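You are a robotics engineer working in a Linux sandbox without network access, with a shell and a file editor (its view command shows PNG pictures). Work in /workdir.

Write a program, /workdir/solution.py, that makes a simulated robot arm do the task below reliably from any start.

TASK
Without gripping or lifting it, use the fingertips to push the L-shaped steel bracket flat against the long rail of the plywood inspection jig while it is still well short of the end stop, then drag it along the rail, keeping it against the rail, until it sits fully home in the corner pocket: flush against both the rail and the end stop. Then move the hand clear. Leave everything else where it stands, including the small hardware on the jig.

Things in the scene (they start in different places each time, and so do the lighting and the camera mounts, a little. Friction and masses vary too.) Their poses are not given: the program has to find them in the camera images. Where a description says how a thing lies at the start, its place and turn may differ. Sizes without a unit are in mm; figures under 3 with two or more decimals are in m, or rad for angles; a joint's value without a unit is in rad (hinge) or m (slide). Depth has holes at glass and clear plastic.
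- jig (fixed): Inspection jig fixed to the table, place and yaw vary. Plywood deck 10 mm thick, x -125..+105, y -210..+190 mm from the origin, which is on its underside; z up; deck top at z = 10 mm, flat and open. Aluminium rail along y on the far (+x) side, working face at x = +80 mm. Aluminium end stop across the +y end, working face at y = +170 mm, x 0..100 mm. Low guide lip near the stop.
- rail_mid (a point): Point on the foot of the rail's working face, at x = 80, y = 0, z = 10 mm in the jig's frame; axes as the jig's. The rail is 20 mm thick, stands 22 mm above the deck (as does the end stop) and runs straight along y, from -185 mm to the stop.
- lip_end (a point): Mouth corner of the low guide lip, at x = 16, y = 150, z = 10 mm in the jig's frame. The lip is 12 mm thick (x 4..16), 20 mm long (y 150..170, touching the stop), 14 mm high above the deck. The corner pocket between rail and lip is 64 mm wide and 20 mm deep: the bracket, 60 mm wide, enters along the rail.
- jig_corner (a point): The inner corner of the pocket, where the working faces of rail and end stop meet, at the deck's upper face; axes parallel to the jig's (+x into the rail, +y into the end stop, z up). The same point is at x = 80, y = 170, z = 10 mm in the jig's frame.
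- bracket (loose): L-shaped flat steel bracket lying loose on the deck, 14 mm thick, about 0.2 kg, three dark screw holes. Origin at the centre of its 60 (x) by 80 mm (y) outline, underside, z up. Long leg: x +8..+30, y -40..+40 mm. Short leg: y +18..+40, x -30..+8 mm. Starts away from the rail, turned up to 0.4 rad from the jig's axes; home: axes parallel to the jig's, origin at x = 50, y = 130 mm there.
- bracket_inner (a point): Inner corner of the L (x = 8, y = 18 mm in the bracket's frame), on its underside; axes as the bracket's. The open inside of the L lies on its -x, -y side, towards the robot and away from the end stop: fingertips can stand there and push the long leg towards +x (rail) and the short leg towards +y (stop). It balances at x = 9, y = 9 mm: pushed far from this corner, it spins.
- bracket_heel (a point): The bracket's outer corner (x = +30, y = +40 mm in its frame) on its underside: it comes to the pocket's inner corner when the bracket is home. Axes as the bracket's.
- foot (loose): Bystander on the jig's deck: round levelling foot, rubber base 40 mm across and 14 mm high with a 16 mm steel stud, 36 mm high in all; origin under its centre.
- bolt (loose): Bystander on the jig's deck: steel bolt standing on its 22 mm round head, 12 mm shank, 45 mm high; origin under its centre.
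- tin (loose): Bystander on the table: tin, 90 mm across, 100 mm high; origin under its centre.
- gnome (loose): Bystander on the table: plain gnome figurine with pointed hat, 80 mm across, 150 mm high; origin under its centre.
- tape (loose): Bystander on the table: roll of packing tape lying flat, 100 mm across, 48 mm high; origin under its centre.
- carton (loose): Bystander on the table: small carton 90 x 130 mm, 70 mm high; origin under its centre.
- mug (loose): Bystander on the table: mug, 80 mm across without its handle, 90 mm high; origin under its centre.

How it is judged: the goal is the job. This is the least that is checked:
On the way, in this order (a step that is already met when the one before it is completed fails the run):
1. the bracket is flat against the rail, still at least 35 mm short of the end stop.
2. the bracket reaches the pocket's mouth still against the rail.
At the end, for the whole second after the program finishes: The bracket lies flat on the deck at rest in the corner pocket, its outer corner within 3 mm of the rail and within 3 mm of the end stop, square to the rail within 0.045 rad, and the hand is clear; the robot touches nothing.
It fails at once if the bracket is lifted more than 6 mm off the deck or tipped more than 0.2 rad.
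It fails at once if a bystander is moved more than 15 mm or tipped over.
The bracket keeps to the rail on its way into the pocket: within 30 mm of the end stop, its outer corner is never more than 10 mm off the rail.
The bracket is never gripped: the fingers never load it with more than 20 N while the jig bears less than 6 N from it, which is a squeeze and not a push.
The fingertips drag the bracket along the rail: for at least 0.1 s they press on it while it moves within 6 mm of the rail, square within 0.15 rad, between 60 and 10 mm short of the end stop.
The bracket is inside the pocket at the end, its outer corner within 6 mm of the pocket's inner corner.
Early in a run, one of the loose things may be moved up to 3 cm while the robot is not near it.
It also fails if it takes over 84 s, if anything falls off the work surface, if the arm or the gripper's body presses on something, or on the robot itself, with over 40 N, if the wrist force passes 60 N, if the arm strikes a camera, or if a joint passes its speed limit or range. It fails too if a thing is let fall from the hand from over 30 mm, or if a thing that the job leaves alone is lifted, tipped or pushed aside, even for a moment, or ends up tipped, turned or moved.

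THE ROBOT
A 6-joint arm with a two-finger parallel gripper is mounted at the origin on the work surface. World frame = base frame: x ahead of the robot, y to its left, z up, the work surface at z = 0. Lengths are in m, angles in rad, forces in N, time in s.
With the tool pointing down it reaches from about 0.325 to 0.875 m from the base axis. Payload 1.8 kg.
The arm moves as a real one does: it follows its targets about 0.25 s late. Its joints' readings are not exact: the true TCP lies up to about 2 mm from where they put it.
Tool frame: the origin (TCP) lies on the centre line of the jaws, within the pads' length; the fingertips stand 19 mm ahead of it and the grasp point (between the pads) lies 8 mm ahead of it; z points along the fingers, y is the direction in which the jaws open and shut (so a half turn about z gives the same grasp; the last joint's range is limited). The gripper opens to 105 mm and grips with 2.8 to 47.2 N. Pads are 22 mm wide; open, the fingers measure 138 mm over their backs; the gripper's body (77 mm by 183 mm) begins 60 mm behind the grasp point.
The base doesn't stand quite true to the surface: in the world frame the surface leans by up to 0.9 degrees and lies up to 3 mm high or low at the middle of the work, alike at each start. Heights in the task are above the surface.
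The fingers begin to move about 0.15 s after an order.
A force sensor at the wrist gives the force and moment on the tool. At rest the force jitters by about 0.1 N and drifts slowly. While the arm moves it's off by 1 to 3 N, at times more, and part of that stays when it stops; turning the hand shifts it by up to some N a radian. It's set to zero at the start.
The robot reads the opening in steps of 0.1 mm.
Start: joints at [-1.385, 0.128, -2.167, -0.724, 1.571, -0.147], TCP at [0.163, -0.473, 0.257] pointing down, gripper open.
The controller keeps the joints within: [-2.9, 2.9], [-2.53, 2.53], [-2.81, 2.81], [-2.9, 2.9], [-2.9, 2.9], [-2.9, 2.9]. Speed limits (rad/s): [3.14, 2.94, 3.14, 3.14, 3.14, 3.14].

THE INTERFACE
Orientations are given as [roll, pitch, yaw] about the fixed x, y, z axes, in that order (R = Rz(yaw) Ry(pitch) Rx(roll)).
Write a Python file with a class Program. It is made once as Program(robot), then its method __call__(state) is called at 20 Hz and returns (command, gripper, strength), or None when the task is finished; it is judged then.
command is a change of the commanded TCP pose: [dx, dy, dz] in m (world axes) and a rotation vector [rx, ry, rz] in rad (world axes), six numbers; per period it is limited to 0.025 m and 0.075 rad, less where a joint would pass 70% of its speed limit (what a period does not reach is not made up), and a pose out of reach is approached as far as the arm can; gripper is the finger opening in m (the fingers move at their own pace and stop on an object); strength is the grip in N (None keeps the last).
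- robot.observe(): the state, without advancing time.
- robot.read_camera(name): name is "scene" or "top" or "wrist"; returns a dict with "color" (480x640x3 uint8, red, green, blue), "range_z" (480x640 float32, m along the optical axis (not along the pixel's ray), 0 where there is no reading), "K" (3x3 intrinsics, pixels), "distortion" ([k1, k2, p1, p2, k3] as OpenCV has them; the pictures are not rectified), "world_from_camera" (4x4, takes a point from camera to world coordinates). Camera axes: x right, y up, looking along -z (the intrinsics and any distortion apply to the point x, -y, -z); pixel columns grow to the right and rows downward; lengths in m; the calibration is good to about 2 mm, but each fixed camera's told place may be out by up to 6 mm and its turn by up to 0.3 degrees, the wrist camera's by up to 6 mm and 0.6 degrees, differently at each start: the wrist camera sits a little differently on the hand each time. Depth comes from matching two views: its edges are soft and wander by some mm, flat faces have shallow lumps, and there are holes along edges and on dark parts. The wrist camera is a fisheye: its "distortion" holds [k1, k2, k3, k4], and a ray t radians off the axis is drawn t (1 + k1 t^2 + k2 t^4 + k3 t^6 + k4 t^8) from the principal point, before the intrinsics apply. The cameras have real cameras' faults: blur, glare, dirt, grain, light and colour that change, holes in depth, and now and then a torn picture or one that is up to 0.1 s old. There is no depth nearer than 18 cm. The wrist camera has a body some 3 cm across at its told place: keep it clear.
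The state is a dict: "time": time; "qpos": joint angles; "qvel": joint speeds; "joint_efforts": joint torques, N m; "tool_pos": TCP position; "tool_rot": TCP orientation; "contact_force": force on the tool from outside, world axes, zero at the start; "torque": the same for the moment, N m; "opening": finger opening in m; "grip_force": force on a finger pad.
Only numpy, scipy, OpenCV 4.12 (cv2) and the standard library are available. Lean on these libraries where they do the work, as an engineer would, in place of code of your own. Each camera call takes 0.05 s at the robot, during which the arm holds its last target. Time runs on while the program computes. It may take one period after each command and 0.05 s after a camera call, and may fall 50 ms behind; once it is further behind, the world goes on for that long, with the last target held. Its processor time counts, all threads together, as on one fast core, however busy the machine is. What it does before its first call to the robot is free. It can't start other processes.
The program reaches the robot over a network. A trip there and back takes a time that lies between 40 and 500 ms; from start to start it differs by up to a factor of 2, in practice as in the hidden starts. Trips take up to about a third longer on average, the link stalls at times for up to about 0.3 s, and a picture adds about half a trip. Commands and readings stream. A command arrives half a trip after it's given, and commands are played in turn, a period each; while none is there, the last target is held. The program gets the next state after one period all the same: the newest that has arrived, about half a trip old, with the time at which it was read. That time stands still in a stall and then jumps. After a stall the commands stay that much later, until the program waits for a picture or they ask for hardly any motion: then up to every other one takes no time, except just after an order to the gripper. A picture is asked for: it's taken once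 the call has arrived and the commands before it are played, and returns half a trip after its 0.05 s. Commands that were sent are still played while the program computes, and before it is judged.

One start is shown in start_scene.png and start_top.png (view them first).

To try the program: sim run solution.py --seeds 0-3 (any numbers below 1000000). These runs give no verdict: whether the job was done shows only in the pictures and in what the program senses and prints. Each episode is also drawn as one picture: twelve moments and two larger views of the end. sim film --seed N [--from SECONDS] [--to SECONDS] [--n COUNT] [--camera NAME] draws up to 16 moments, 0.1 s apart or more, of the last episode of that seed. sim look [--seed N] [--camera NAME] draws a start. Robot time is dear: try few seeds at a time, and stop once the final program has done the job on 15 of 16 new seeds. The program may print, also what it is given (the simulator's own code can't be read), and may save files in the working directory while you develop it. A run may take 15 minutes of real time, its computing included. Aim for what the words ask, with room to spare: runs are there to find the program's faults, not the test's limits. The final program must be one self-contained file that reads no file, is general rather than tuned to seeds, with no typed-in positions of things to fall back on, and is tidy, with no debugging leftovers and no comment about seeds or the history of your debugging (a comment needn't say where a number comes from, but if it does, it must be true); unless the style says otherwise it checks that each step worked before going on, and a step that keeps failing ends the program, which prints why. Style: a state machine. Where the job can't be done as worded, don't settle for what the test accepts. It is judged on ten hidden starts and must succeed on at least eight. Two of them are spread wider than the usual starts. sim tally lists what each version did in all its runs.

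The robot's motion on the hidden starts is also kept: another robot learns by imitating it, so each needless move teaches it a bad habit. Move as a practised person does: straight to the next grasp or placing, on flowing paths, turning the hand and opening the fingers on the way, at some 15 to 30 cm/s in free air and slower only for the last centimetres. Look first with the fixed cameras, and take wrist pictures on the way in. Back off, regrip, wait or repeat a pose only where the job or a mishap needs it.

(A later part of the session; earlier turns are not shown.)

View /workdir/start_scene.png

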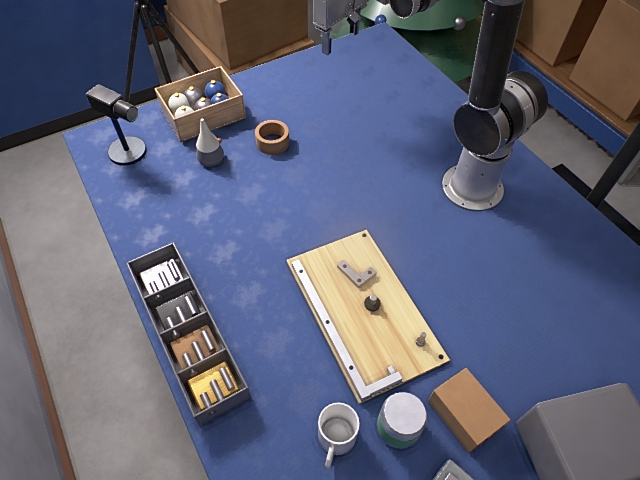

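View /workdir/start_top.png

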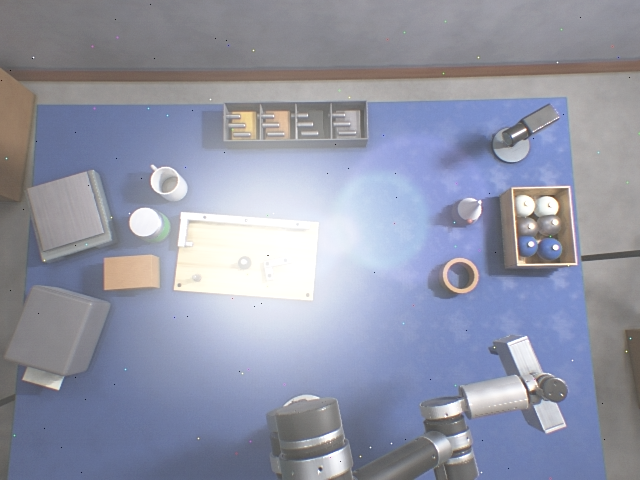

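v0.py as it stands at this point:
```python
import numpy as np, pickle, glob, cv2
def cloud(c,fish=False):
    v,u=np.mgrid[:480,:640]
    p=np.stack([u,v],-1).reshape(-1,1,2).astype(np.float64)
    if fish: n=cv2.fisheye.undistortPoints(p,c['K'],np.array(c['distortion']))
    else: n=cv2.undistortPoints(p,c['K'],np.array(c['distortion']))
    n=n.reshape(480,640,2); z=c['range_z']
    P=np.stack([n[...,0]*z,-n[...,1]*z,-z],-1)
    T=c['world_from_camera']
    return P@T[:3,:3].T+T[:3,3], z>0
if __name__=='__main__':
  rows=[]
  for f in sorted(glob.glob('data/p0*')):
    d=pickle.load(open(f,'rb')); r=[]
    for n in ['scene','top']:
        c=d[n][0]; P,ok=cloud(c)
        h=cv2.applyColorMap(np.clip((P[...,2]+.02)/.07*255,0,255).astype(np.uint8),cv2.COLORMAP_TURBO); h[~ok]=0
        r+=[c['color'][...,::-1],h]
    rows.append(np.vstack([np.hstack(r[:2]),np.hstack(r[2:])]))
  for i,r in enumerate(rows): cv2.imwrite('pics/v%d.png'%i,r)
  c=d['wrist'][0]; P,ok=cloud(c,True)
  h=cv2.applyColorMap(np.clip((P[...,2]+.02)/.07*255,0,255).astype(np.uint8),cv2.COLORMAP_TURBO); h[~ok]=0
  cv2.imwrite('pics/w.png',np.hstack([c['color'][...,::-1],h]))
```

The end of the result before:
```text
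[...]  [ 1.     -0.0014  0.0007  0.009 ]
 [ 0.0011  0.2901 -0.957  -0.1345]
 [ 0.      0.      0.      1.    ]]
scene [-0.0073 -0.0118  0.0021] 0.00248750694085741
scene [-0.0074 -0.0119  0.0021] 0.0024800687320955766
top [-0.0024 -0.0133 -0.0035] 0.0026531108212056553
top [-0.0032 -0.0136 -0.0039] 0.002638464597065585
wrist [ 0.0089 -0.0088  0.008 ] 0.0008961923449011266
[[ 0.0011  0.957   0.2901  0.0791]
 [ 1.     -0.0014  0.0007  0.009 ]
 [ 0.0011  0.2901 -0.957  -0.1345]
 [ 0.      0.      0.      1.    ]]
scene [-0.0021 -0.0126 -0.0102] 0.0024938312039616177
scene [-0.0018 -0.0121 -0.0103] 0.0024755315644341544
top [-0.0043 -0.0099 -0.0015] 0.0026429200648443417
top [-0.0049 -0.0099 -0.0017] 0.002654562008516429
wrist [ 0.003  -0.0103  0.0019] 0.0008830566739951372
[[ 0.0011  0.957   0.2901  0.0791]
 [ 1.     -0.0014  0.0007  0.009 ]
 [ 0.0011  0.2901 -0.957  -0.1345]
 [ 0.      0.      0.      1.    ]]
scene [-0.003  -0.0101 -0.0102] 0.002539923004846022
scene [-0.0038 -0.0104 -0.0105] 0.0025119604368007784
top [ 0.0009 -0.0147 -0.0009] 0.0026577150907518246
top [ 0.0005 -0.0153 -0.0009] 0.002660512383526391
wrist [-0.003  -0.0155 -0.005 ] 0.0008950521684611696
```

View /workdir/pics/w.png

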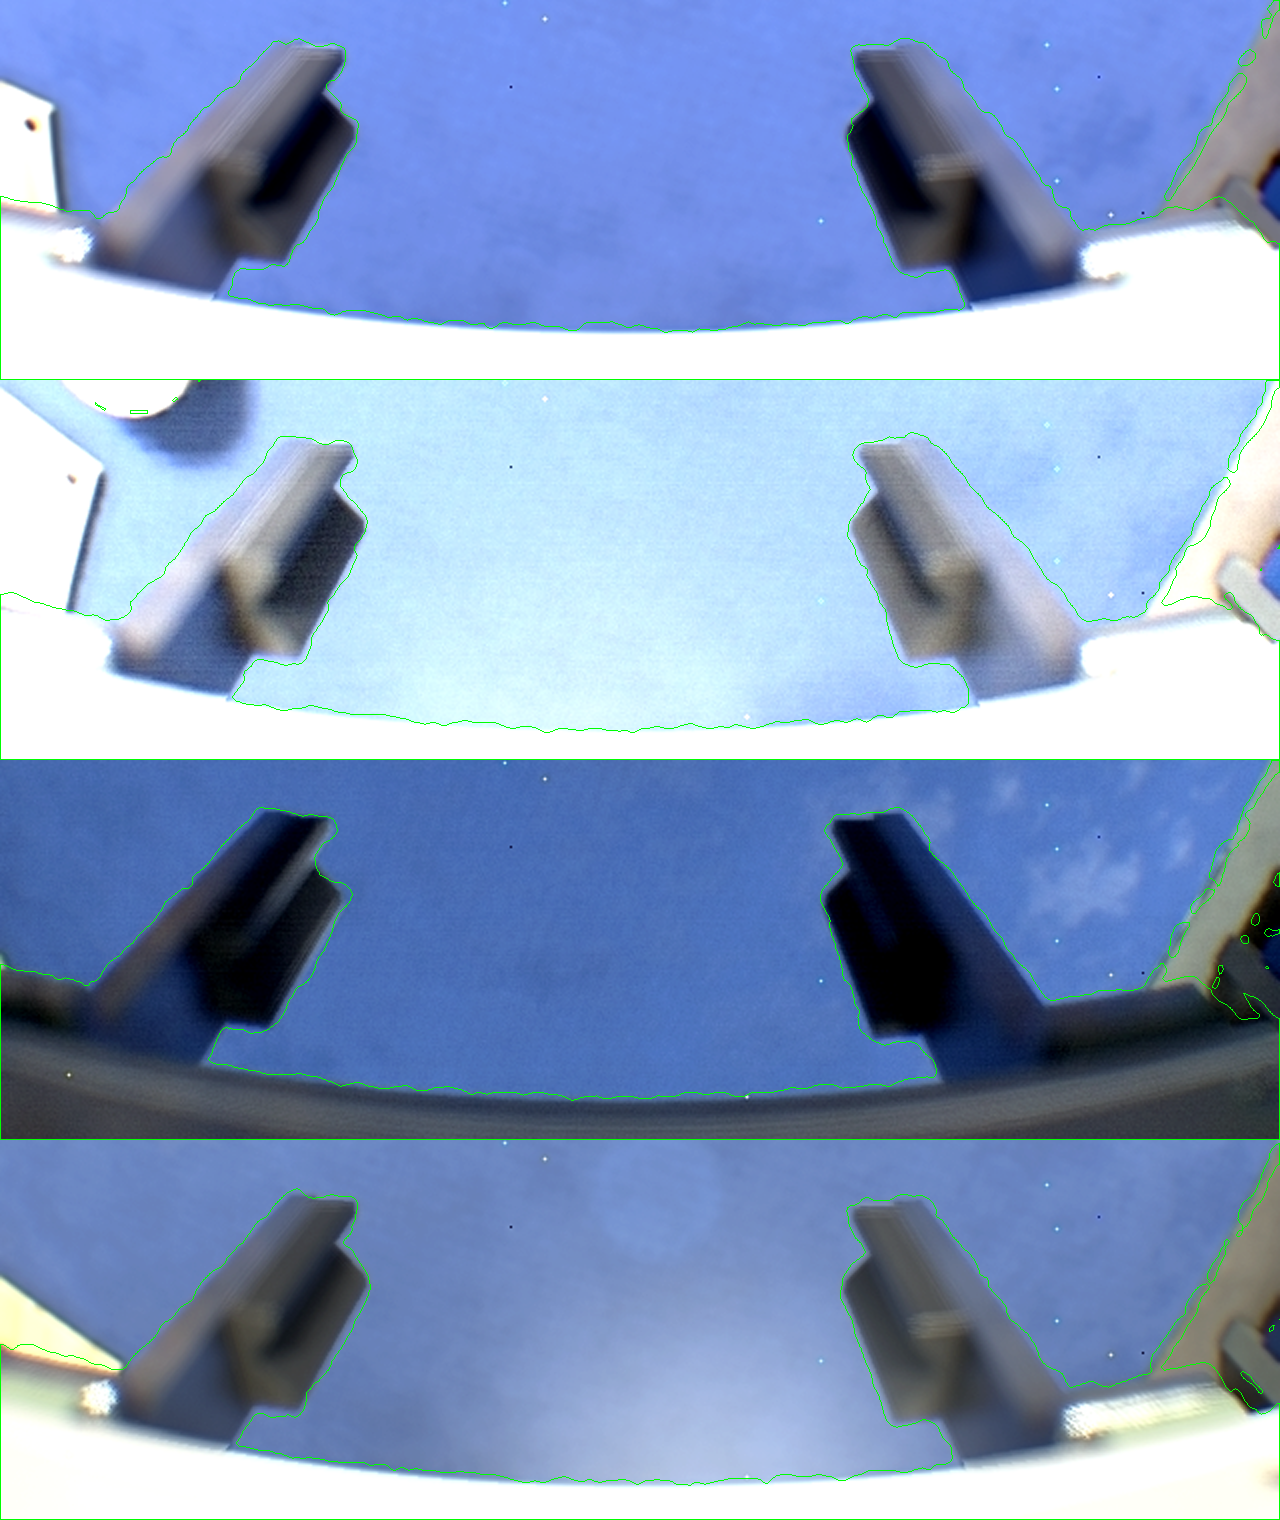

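```bash
cd /workdir; cat > v2.py <<'E'
from v0 import *
from scipy.spatial.transform import Rotation as R
rows=[]
for f in sorted(glob.glob('data/p0*')):
    d=pickle.load(open(f,'rb')); c=d['wrist'][0]; st=d['st']
    im=np.clip(c['color'][...,::-1]*1.4,0,255).astype(np.uint8)
    S=3
    im=cv2.resize(im,None,fx=S,fy=S,interpolation=cv2.INTER_CUBIC)
    T=np.eye(4);T[:3,:3]=R.from_euler('xyz',st['tool_rot']).as_matrix();T[:3,3]=st['tool_pos']
    C=np.linalg.inv(c['world_from_camera'])@T
    def pr(p):
        q=(np.array(p)/1000@C[:3,:3].T+C[:3,3])*[1,-1,-1]
        return cv2.fisheye.distortPoints((q[:,:2]/q[:,2:])[None],c['K'],np.array(c['distortion']))[0]
    for s in (1,-1):
        for l in ([[11,52.7,19],[11,69,19],[-11,69,19],[-11,52.7,19],[11,52.7,19]],[[11,69,19],[11,69,-50]],[[-11,52.7,19],[-11,52.7,-20]],[[11,52.7,19],[11,52.7,-20]]):
            cv2.polylines(im,[np.round((pr(np.array(l)*[1,s,1])+.5)*S-.5).astype(np.int32)],False,(0,255,0))
    rows.append(im[275*S:435*S,40*S:570*S])
cv2.imwrite('pics/w.png',np.vstack(rows))
E
python3 v2.py; sim look --seed 0 --camera side; ls pics
```

View /workdir/pics/w.png

```text
v0.png
v1.png
v2.png
v3.png
w.png
refused: cameras: scene, top, wrist
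```

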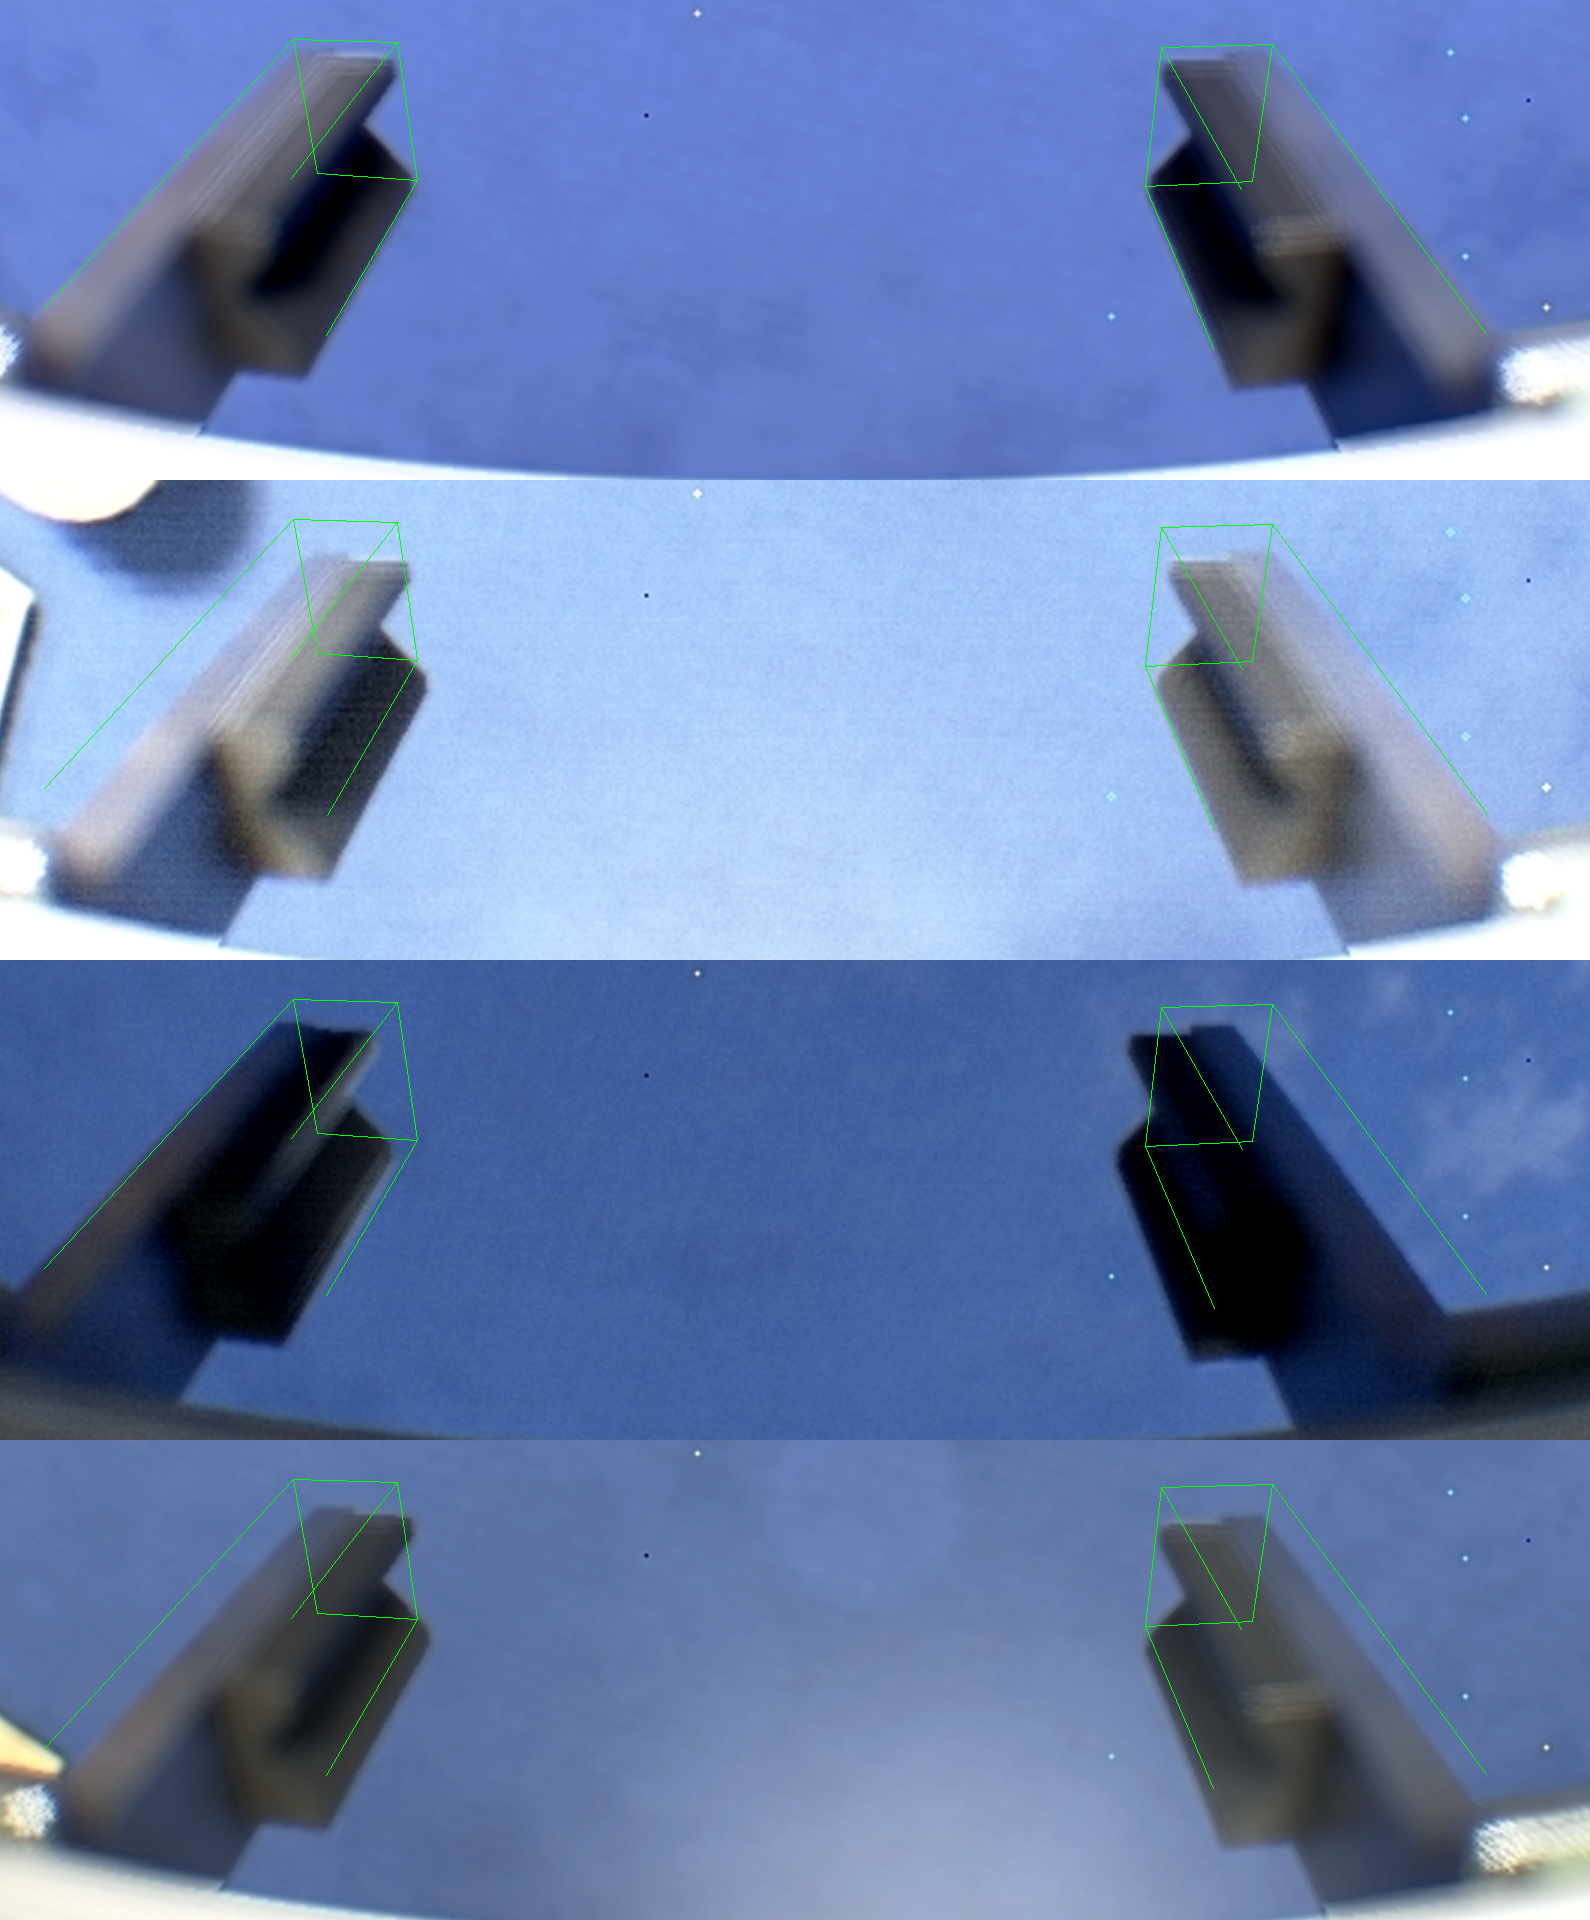

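```bash
cd /workdir; for s in $(seq 4 19); do sim look --seed $s --camera wrist; sim look --seed $s --camera top; done | tail -3; ls pics; python3 - <<'E'
import cv2,glob,numpy as np
for n in ['wrist','top']:
    fs=sorted(glob.glob('/workdir/pics/*%s*'%n)); im=[cv2.imread(f) for f in fs]; print(im[0].shape)
    im=[cv2.resize(i,(400,300)) if n=='wrist' else i[80:380,90:490] for i in im]
    cv2.imwrite('/workdir/pics/m_%s.png'%n[0],np.vstack([np.hstack(im[i:i+4]) for i in range(0,16,4)]))
E
```

View /workdir/pics/m_w.png

View /workdir/pics/m_t.png

```text
picture: /workdir/pics/look_31.png
picture: /workdir/pics/look_32.png
picture: /workdir/pics/look_33.png
look_10.png
look_11.png
look_12.png
look_13.png
look_14.png
look_15.png
look_16.png
look_17.png
look_18.png
look_19.png
look_2.png
look_20.png
look_21.png
look_22.png
look_23.png
look_24.png
look_25.png
look_26.png
look_27.png
look_28.png
look_29.png
look_3.png
look_30.png
look_31.png
look_32.png
look_33.png
look_4.png
look_5.png
look_6.png
look_7.png
look_8.png
look_9.png
v0.png
v1.png
v2.png
v3.png
w.png
Traceback (most recent call last):
  File "<stdin>", line 3, in <module>
IndexError: list index out of range
```

```text
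The path /workdir/pics/m_w.png does not exist. Please provide a valid path.
```

```text
The path /workdir/pics/m_t.png does not exist. Please provide a valid path.
```

```bash
cd /workdir; python3 - <<'E'
import cv2,glob,numpy as np
for k,n in enumerate(['wrist','top']):
    im=[cv2.imread('/workdir/pics/look_%d.png'%i) for i in range(2+k,34,2)]; print(im[0].shape)
    im=[cv2.resize(i,(400,300)) if n=='wrist' else i[80:380,90:490] for i in im]
    cv2.imwrite('/workdir/pics/m_%s.png'%n[0],np.vstack([np.hstack(im[i:i+4]) for i in range(0,16,4)]))
E
```

View /workdir/pics/m_w.png

View /workdir/pics/m_t.png

```text
(480, 640, 3)
(480, 640, 3)
```

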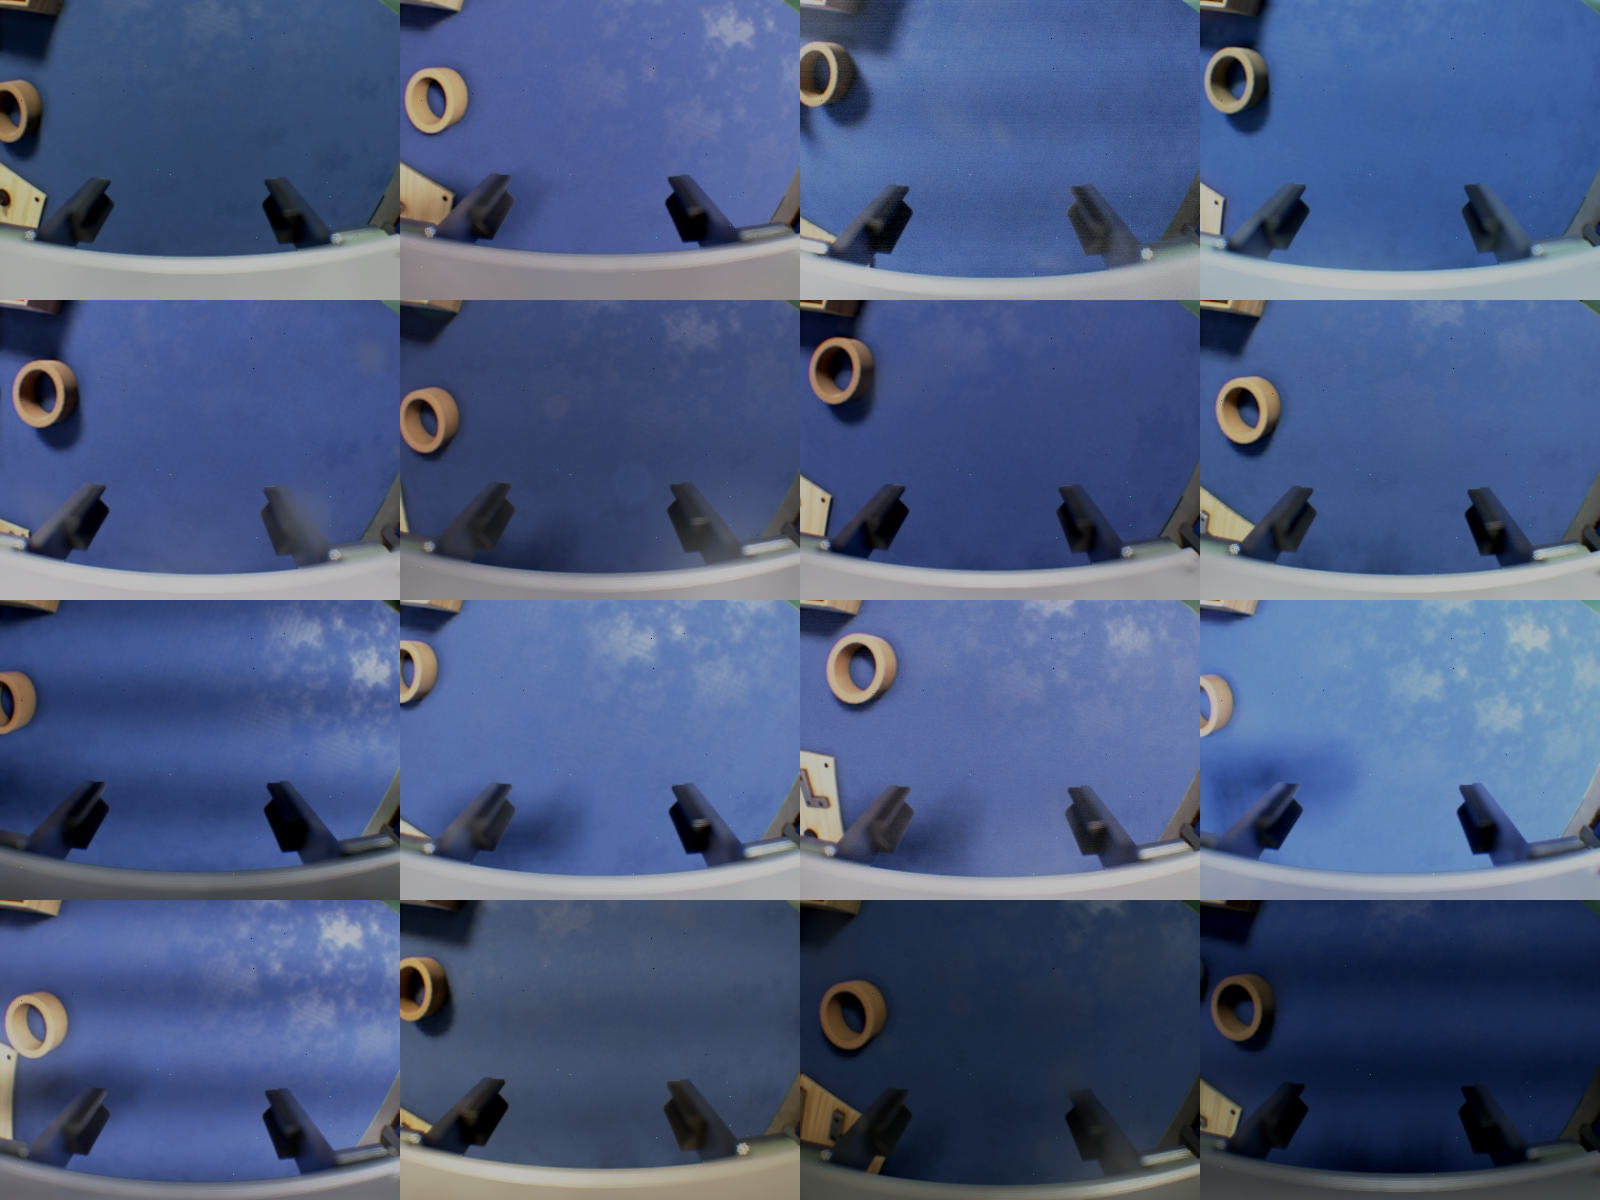

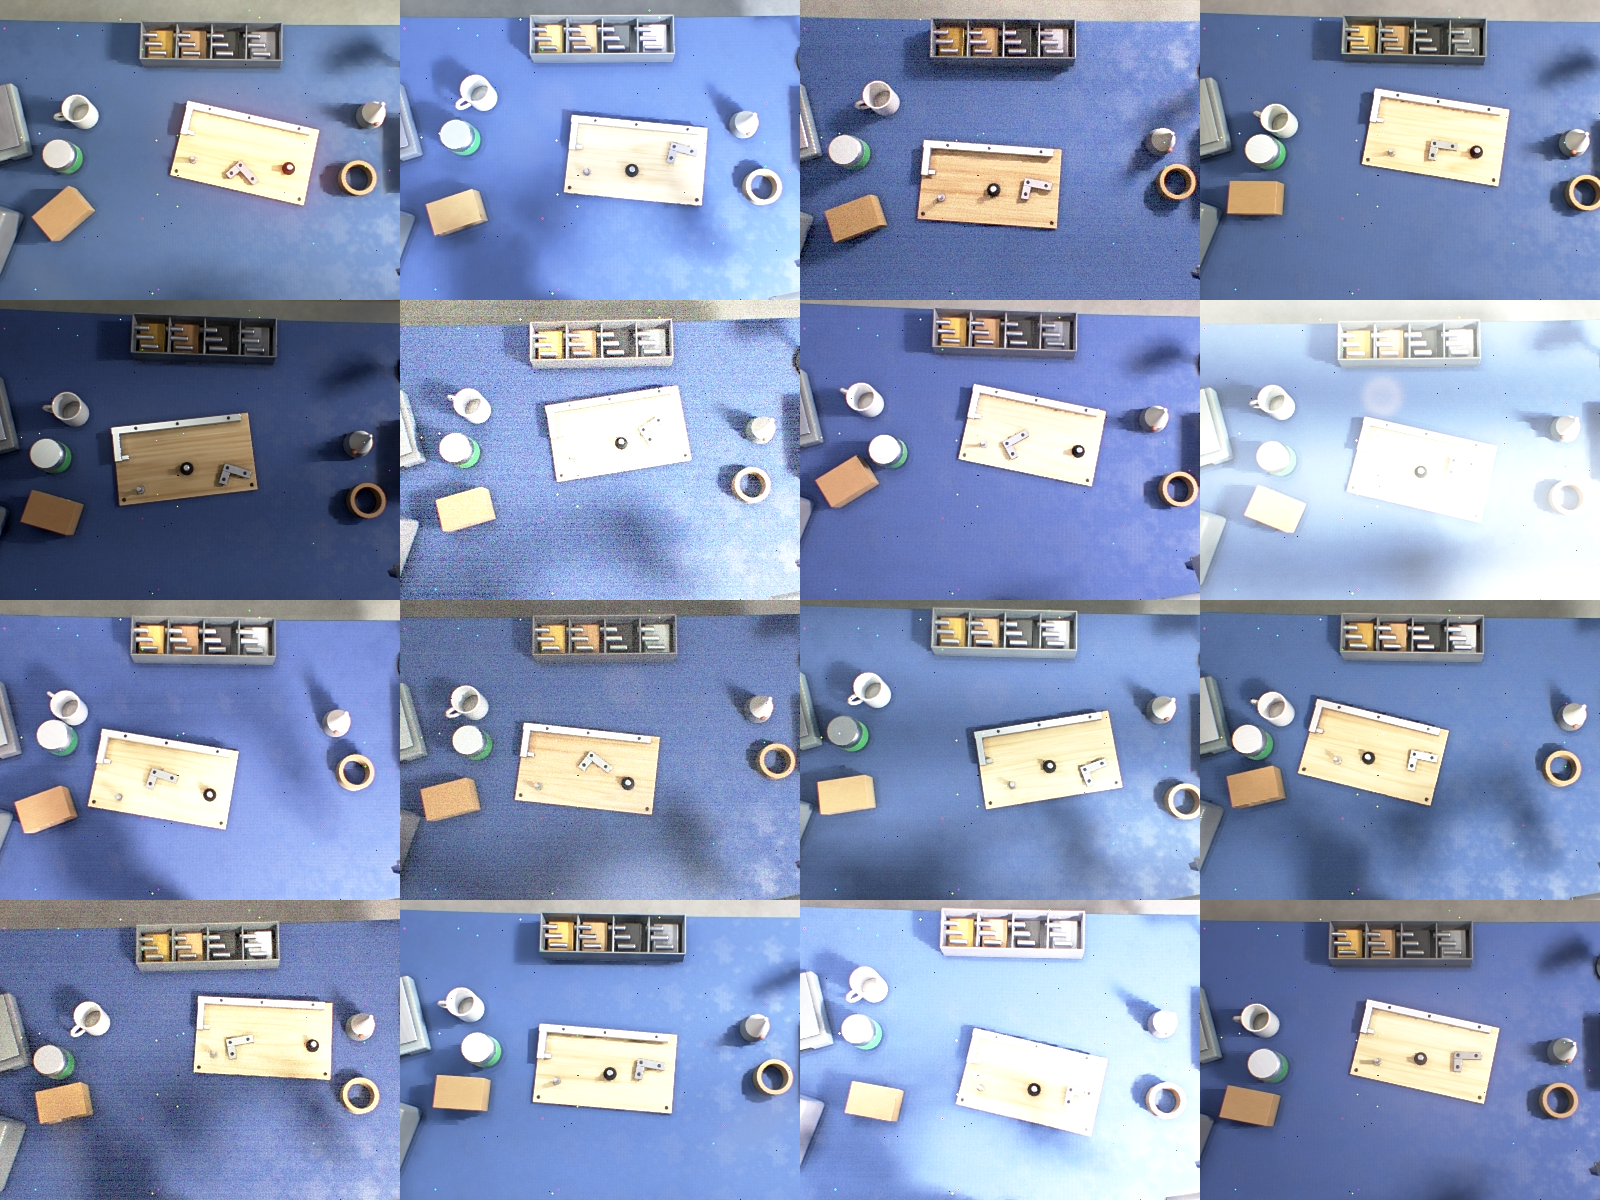

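```bash
cd /workdir; cat > cal.py <<'E'
from v0 import *
from scipy.spatial.transform import Rotation as R
from scipy.optimize import least_squares
from scipy.ndimage import map_coordinates, gaussian_filter1d
np.set_printoptions(precision=2,suppress=True,linewidth=150)
D=[pickle.load(open(f,'rb')) for f in sorted(glob.glob('data/p0*'))]
c=D[0]['wrist'][0]; st=D[0]['st']
T=np.eye(4);T[:3,:3]=R.from_euler('xyz',st['tool_rot']).as_matrix();T[:3,3]=st['tool_pos']
M=np.linalg.inv(T)@c['world_from_camera']
ims=[d['wrist'][0]['color'][...,::-1] for d in D]+[cv2.imread('pics/look_%d.png'%i) for i in range(2,34,2)]
def pr(p,x):
    q=((p-x[:3])/1000-M[:3,3])@(R.from_rotvec(x[3:6]/1000).as_matrix()@M[:3,:3])*[1,-1,-1]
    return cv2.fisheye.distortPoints((q[:,:2]/q[:,2:])[None],c['K'],np.array(c['distortion']))[0]
g0=np.array([11,69,69,11,19,-28,62.7,38.5,])
def model(g):
    xb,yb,yb2,xp,zp,zq,yi,xh=g; o=52.68
    segs=[([xb,yb,16],[xb,yb2,-35],10),([xp,o+2,zp],[xp,o+8,zp],3),([xb,yb-4,19],[xb,yb-2,19],2),([-xp,o,14],[-xp,o,-24],8),([-xp,o+2,zq],[-xp,o+6,zq],3),([-xb,yi,-33],[-xb,yi,-39],2)]
    P=[];Dd=[]
    for s in(1,-1):
        for a,b,n in segs:
            a=np.array(a)*[1,s,1];b=np.array(b)*[1,s,1]
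            P+=list(np.linspace(a,b,n));Dd+=[(b-a)/np.linalg.norm(b-a)]*n
    return np.array(P),np.array(Dd)
def meas(im,x,g,rng):
    P,Dd=model(g);u=pr(P,x);t=pr(P+Dd,x)-u;t/=np.linalg.norm(t,axis=1)[:,None];n=t[:,::-1]*[1,-1]
    b=cv2.GaussianBlur(im[...,0].astype(np.float32),(0,0),1.2)
    s=np.arange(-rng,rng+.1,.25);q=u[:,None]+s[None,:,None]*n[:,None]
    v=sum(map_coordinates(b,[q[...,1]+k*t[:,1:],q[...,0]+k*t[:,:1]],order=1) for k in(-2,0,2))
    gr=abs(gaussian_filter1d(v,3,order=1,axis=1));return u+s[gr.argmax(1)][:,None]*n,n
sig=np.array([3,3,3,5,5,5.])
X=[];Ms=[]
for im in ims:
    b=cv2.GaussianBlur(im[...,0].astype(np.float32),(0,0),1.5);gx=cv2.Sobel(b,-1,1,0);gy=cv2.Sobel(b,-1,0,1)
    P,Dd=model(g0);u=pr(P,np.zeros(6));t=pr(P+Dd,np.zeros(6))-u;t/=np.linalg.norm(t,axis=1)[:,None];n=t[:,::-1]*[1,-1]
    def sc(x):
        u=pr(P,x).round().astype(int);return np.sqrt(abs(gx[u[:,1],u[:,0]]*n[:,0]+gy[u[:,1],u[:,0]]*n[:,1])).sum()
    X.append(max((np.array([a,b_,c_,0,0,0.]) for a in range(-8,9) for b_ in range(-8,9) for c_ in range(-6,7,2)),key=sc))
X=np.array(X);g=g0
for it in range(3):
    Ms=[meas(im,x,g,5) for im,x in zip(ims,X)]
    def res(v):
        g=v[:8];P,_=model(g);r=[(g-g0)*.05]
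        for x,(m,n) in zip(v[8:].reshape(-1,6),Ms): r+=[((pr(P,x)-m)*n).sum(1),x/sig*.7]
        return np.concatenate(r)
    s=least_squares(res,np.r_[g,X.ravel()],loss='soft_l1',f_scale=.7);g=s.x[:8];X=s.x[8:].reshape(-1,6)
    print(g,np.median(abs(s.fun)))
print(X,X.mean(0),X.std(0))
for d,x in zip(D,X):
    cc=dict(d['wrist'][0]);M2=M.copy();M2[:3,3]+=x[:3]/1000;M2[:3,:3]=R.from_rotvec(x[3:]/1000).as_matrix()@M[:3,:3]
    cc['world_from_camera']=T@M2
    P,ok=cloud(cc,True); ok&=(abs(P[...,2])<.04)
    p=P[ok]; A=np.c_[p[:,0]-.16,p[:,1]+.47,np.ones(len(p))]; k=np.ones(len(p),bool)
    for t in [.02,.01,.006,.005,.005]:
        w=np.linalg.lstsq(A[k],p[k,2],rcond=None)[0]; k=abs(A@w-p[:,2])<t
    print(w*1000)
np.save('data/X.npy',X)
E
time python3 cal.py
```

```text
[ 10.36  67.75  69.26  11.11  15.29 -26.85  60.94  38.5 ] 0.16540708463850695
[ 10.24  67.69  69.28  11.29  14.7  -26.73  60.59  38.5 ] 0.16649183516733687
[ 10.27  67.71  69.3   11.25  14.94 -26.74  60.64  38.5 ] 0.19610816498797645
[[-0.16 -0.65  1.49 -5.05 -0.27  2.2 ]
 [ 3.05 -2.57  0.54 -8.22  2.85  4.41]
 [ 2.28  3.46 -0.05 -6.44  1.09  3.06]
 [ 4.91 -0.62 -1.48  2.96 -2.44 -2.8 ]
 [-1.44  0.05 -5.83 -3.26  3.92  7.01]
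 [-4.44 -1.52 -3.59  0.    2.15 -2.58]
 [ 0.16 -2.02  3.27 -4.32  0.96  4.7 ]
 [ 0.06  2.49  0.12  1.1   2.91  7.51]
 [ 1.96  2.33  0.34  3.9  -1.61 -3.38]
 [ 1.   -2.31  1.   -0.07 -6.55  1.31]
 [ 3.97  3.19 -3.62 -6.63 -2.2   3.63]
 [ 4.91 -0.96 -2.92  5.72  0.13  0.04]
 [-2.   -0.29  2.69 -5.64  0.61 -0.95]
 [ 1.23 -2.97  2.13  0.61 -7.83 -0.43]
 [ 2.97 -1.77  0.29 -4.87 -2.31  1.95]
 [-1.65  3.94  1.94 -9.42  7.39 -2.38]
 [ 3.15  1.21  2.04  1.81  0.86 -0.24]
 [-3.16  1.08  3.08  2.79 -2.68 -4.42]
 [ 3.33 -0.84  3.33  0.48  0.45 -2.12]
 [ 2.32  2.65 -0.64 -0.89 -5.34 -5.07]] [ 1.12  0.19  0.21 -1.77 -0.4   0.57] [2.58 2.13 2.5  4.24 3.54 3.58]
[ -0.14 -10.8    6.24]
[  1.84 -14.23   7.79]
[ -2.89 -13.52   5.49]
[ -1.1  -12.21   5.12]

real	0m3.850s
user	0m10.180s
sys	0m0.172s
```

```bash
cd /workdir; cat > cal2.py <<'E'
exec(open('cal.py').read().split('sig=np')[0])
import time
X=np.load('data/X.npy');g=np.array([10.3,67.7,69.3,11.2,15,-26.7,60.6,38.5]);sig=np.array([3,3,3,5,5,5.])
for d,x0 in zip(D,X):
    t0=time.time()
    z=d['wrist'][0]['range_z']; m=cv2.medianBlur((z<.25).astype(np.uint8),5)
    sd=cv2.distanceTransform(1-m,cv2.DIST_L2,5)-cv2.distanceTransform(m,cv2.DIST_L2,5); sd=cv2.GaussianBlur(sd,(0,0),1)
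    P,_=model(g)
    def res(x):
        u=pr(P,x);return np.r_[map_coordinates(sd,u.T[::-1],order=1)-x[6],x[:6]/sig*1.]
    s=least_squares(res,np.zeros(7)+.01,loss='soft_l1',diff_step=None)
    tip=np.array([0,0,19.]);f=lambda x,tip:R.from_rotvec(x[3:6]/1000).apply(tip-M[:3,3]*1000)+M[:3,3]*1000+x[:3]-tip
    print(s.x,x0,s.fun.std(),'tip',f(s.x,tip),f(x0,tip),'far',f(s.x,tip*7),f(x0,tip*7),time.time()-t0)
    print(s.fun.round(0))
E
python3 cal2.py
```

```text
[ 0.02  0.02  0.02  0.02 -0.    0.02 -0.06] [-0.16 -0.65  1.49 -5.05 -0.27  2.2 ] 2.062078178962752 tip [0.02 0.02 0.02] [-0.19 -0.05  1.52] far [0.02 0.01 0.02] [-0.22  0.52  1.51] 0.02586221694946289
[-2. -3. -3. -4. -3. -3. -6. -5. -5. -5. -3. -2. -3. -3. -2. -0. -1. -2. -3. -2. -2. -2. -2. -5. -6. -5.  1. -0. -2. -2. -2. -1. -2. -2. -3. -2.  0.
 -3. -1.  1. -2. -1.  1. -2. -2. -2. -4. -3. -5. -5. -2. -6. -7. -9. -3. -6.  0.  0.  0.  0. -0.  0.]
[ 0.14 -0.08  0.04 -0.    0.04  0.01  0.01] [ 3.05 -2.57  0.54 -8.22  2.85  4.41] 7.1048184701381 tip [ 0.15 -0.08  0.05] [ 3.53 -1.65  0.83] far [ 0.15 -0.08  0.05] [ 3.85 -0.72  0.83] 0.008289098739624023
[  4.   2.   0.   1.   0.   0.   0.  -2.  -2.  -2.   7.   5.   5.   5.   5.  -1.  -2.  -2.  -1.  -1.  -0.  -1.  -2.  -8. -10. -10.  -3.   1.   6.
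   6.   7.   8.   8.   8.   7.   7.   9.  10.   8.   8.   7.   8.   8.  -7.  -8. -10. -12. -11. -10. -12. -12. -14. -13. -14. -13. -13.   0.  -0.
   0.  -0.   0.   0.]
[0.01 0.04 0.01 0.01 0.01 0.01 0.01] [ 2.28  3.46 -0.05 -6.44  1.09  3.06] 7.9424750178948225 tip [0.02 0.03 0.01] [2.47 4.21 0.1 ] far [0.02 0.03 0.01] [2.6  4.94 0.09] 0.007331371307373047
[  8.   8.   9.  11.  10.  10.  11.  10.  11.  12.   2.   2.   0.   3.   5. -11. -13. -14. -15. -16. -15. -16. -13.  -9. -10. -13. -15. -15.   2.
  -4.  -5.  -5.  -5.  -4.  -4.  -4.  -5.  -3.   6.   5.   6.   7.   6.   1.   3.   2.   0.  -0.  -2.   2.   2.  -3.  -7. -10.  -1.   3.   0.   0.
   0.   0.   0.   0.]
[0.03 0.01 0.02 0.01 0.01 0.01 0.01] [ 4.91 -0.62 -1.48  2.96 -2.44 -2.8 ] 7.461682173535287 tip [0.03 0.01 0.03] [ 4.51 -0.85 -1.7 ] far [0.03 0.01 0.03] [ 4.23 -1.19 -1.7 ] 0.00722503662109375
[  4.   2.   4.   4.   4.   4.   5.   6.   7.   7.   5.   6.   4.   6.   6.  -4.  -6.  -6.  -7.  -7.  -7.  -8.  -8.  -9.  -8.  -9.  -9.  -7.   7.
   7.   7.   7.   9.   9.   8.   8.  10.   9.   5.   6.   4.   5.   5.  -9. -11. -11. -12. -12. -12. -10.  -9. -11. -11. -11. -12. -12.   0.   0.
   0.   0.   0.   0.]
```

```bash
cd /workdir; sed -i 's/sd=cv2.GaussianBlur(sd,(0,0),1)/sd=cv2.GaussianBlur(sd,(0,0),1).astype(float)/; s/np.zeros(7)+.01/np.zeros(7)/' cal2.py; python3 cal2.py
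```

```text
[-0.48 -0.38  1.73 -6.08  2.31  5.51 -3.04] [-0.16 -0.65  1.49 -5.05 -0.27  2.2 ] 1.2299631634763384 tip [-0.08  0.12  1.97] [-0.19 -0.05  1.52] far [0.18 0.82 1.97] [-0.22  0.52  1.51] 0.012298107147216797
[ 1.  0.  0.  0.  1.  1. -1. -2. -1.  0. -0. -0. -1. -1.  1.  2.  1.  0. -0.  1. -0. -1. -0. -1. -0.  0.  2. -1.  0.  1.  0.  2. -1. -1. -1.  0.  1.
 -2.  0.  0. -2.  0.  2.  1.  1.  0.  0. -0. -2. -1.  1.  1. -1. -2. -0. -6. -0. -0.  1. -1.  0.  1.]
[  3.02  -2.79   1.48 -11.37   1.96   5.17  -2.44] [ 3.05 -2.57  0.54 -8.22  2.85  4.41] 0.9998997003934768 tip [ 3.36 -1.45  1.73] [ 3.53 -1.65  0.83] far [ 3.58 -0.15  1.73] [ 3.85 -0.72  0.83] 0.01170039176940918
[ 2. -0.  1.  0.  0.  1. -1. -1. -1.  0.  1. -1. -1. -0.  0.  0. -0.  1.  1.  1.  1. -1. -2. -0.  0. -0.  2. -2. -1. -0.  1. -0.  1. -0. -2. -1.  1.
  1. -0.  1. -1.  1. -0.  2. -1. -2. -0.  1. -1.  0. -2. -1.  0.  0.  1. -0.  1. -1.  0. -2.  0.  1.]
[ 2.51  4.12  0.54 -3.54 -0.31  5.81 -3.1 ] [ 2.28  3.46 -0.05 -6.44  1.09  3.06] 1.0033499901407028 tip [2.51 4.2  0.55] [2.47 4.21 0.1 ] far [2.48 4.61 0.55] [2.6  4.94 0.09] 0.009158134460449219
[-1. -1.  0.  3.  0.  0.  1. -1. -0.  0. -0. -0. -1.  1.  0.  3.  1.  1. -0. -1.  0. -1. -1. -0.  1. -0.  1. -1. -1. -1. -1. -1.  0. -0. -0. -1.  1.
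  1.  1.  1. -1.  1.  0.  1. -0. -1. -1. -3. -0.  0.  1.  0. -0.  0.  2. -2.  1.  1.  0. -1. -0.  1.]
[ 4.78  0.32 -1.91  2.78  0.23  4.8  -3.19] [ 4.91 -0.62 -1.48  2.96 -2.44 -2.8 ] 0.8249752668695736 tip [ 4.86 -0.49 -1.92] [ 4.51 -0.85 -1.7 ] far [ 4.89 -0.81 -1.92] [ 4.23 -1.19 -1.7 ] 0.009414434432983398
[-1.  0.  0.  0. -1.  0.  0.  1.  2. -0. -0.  0. -0.  0.  1.  0.  1.  1.  0.  0.  0. -0. -1. -0.  1.  1.  0. -0. -1. -0. -1.  0.  1.  1. -1.  0.  0.
 -1. -1. -1.  0.  2. -1. -0. -1. -1. -1. -1. -0.  2.  1. -0. -1. -1.  2. -0.  2.  0. -1.  1.  0.  1.]
```

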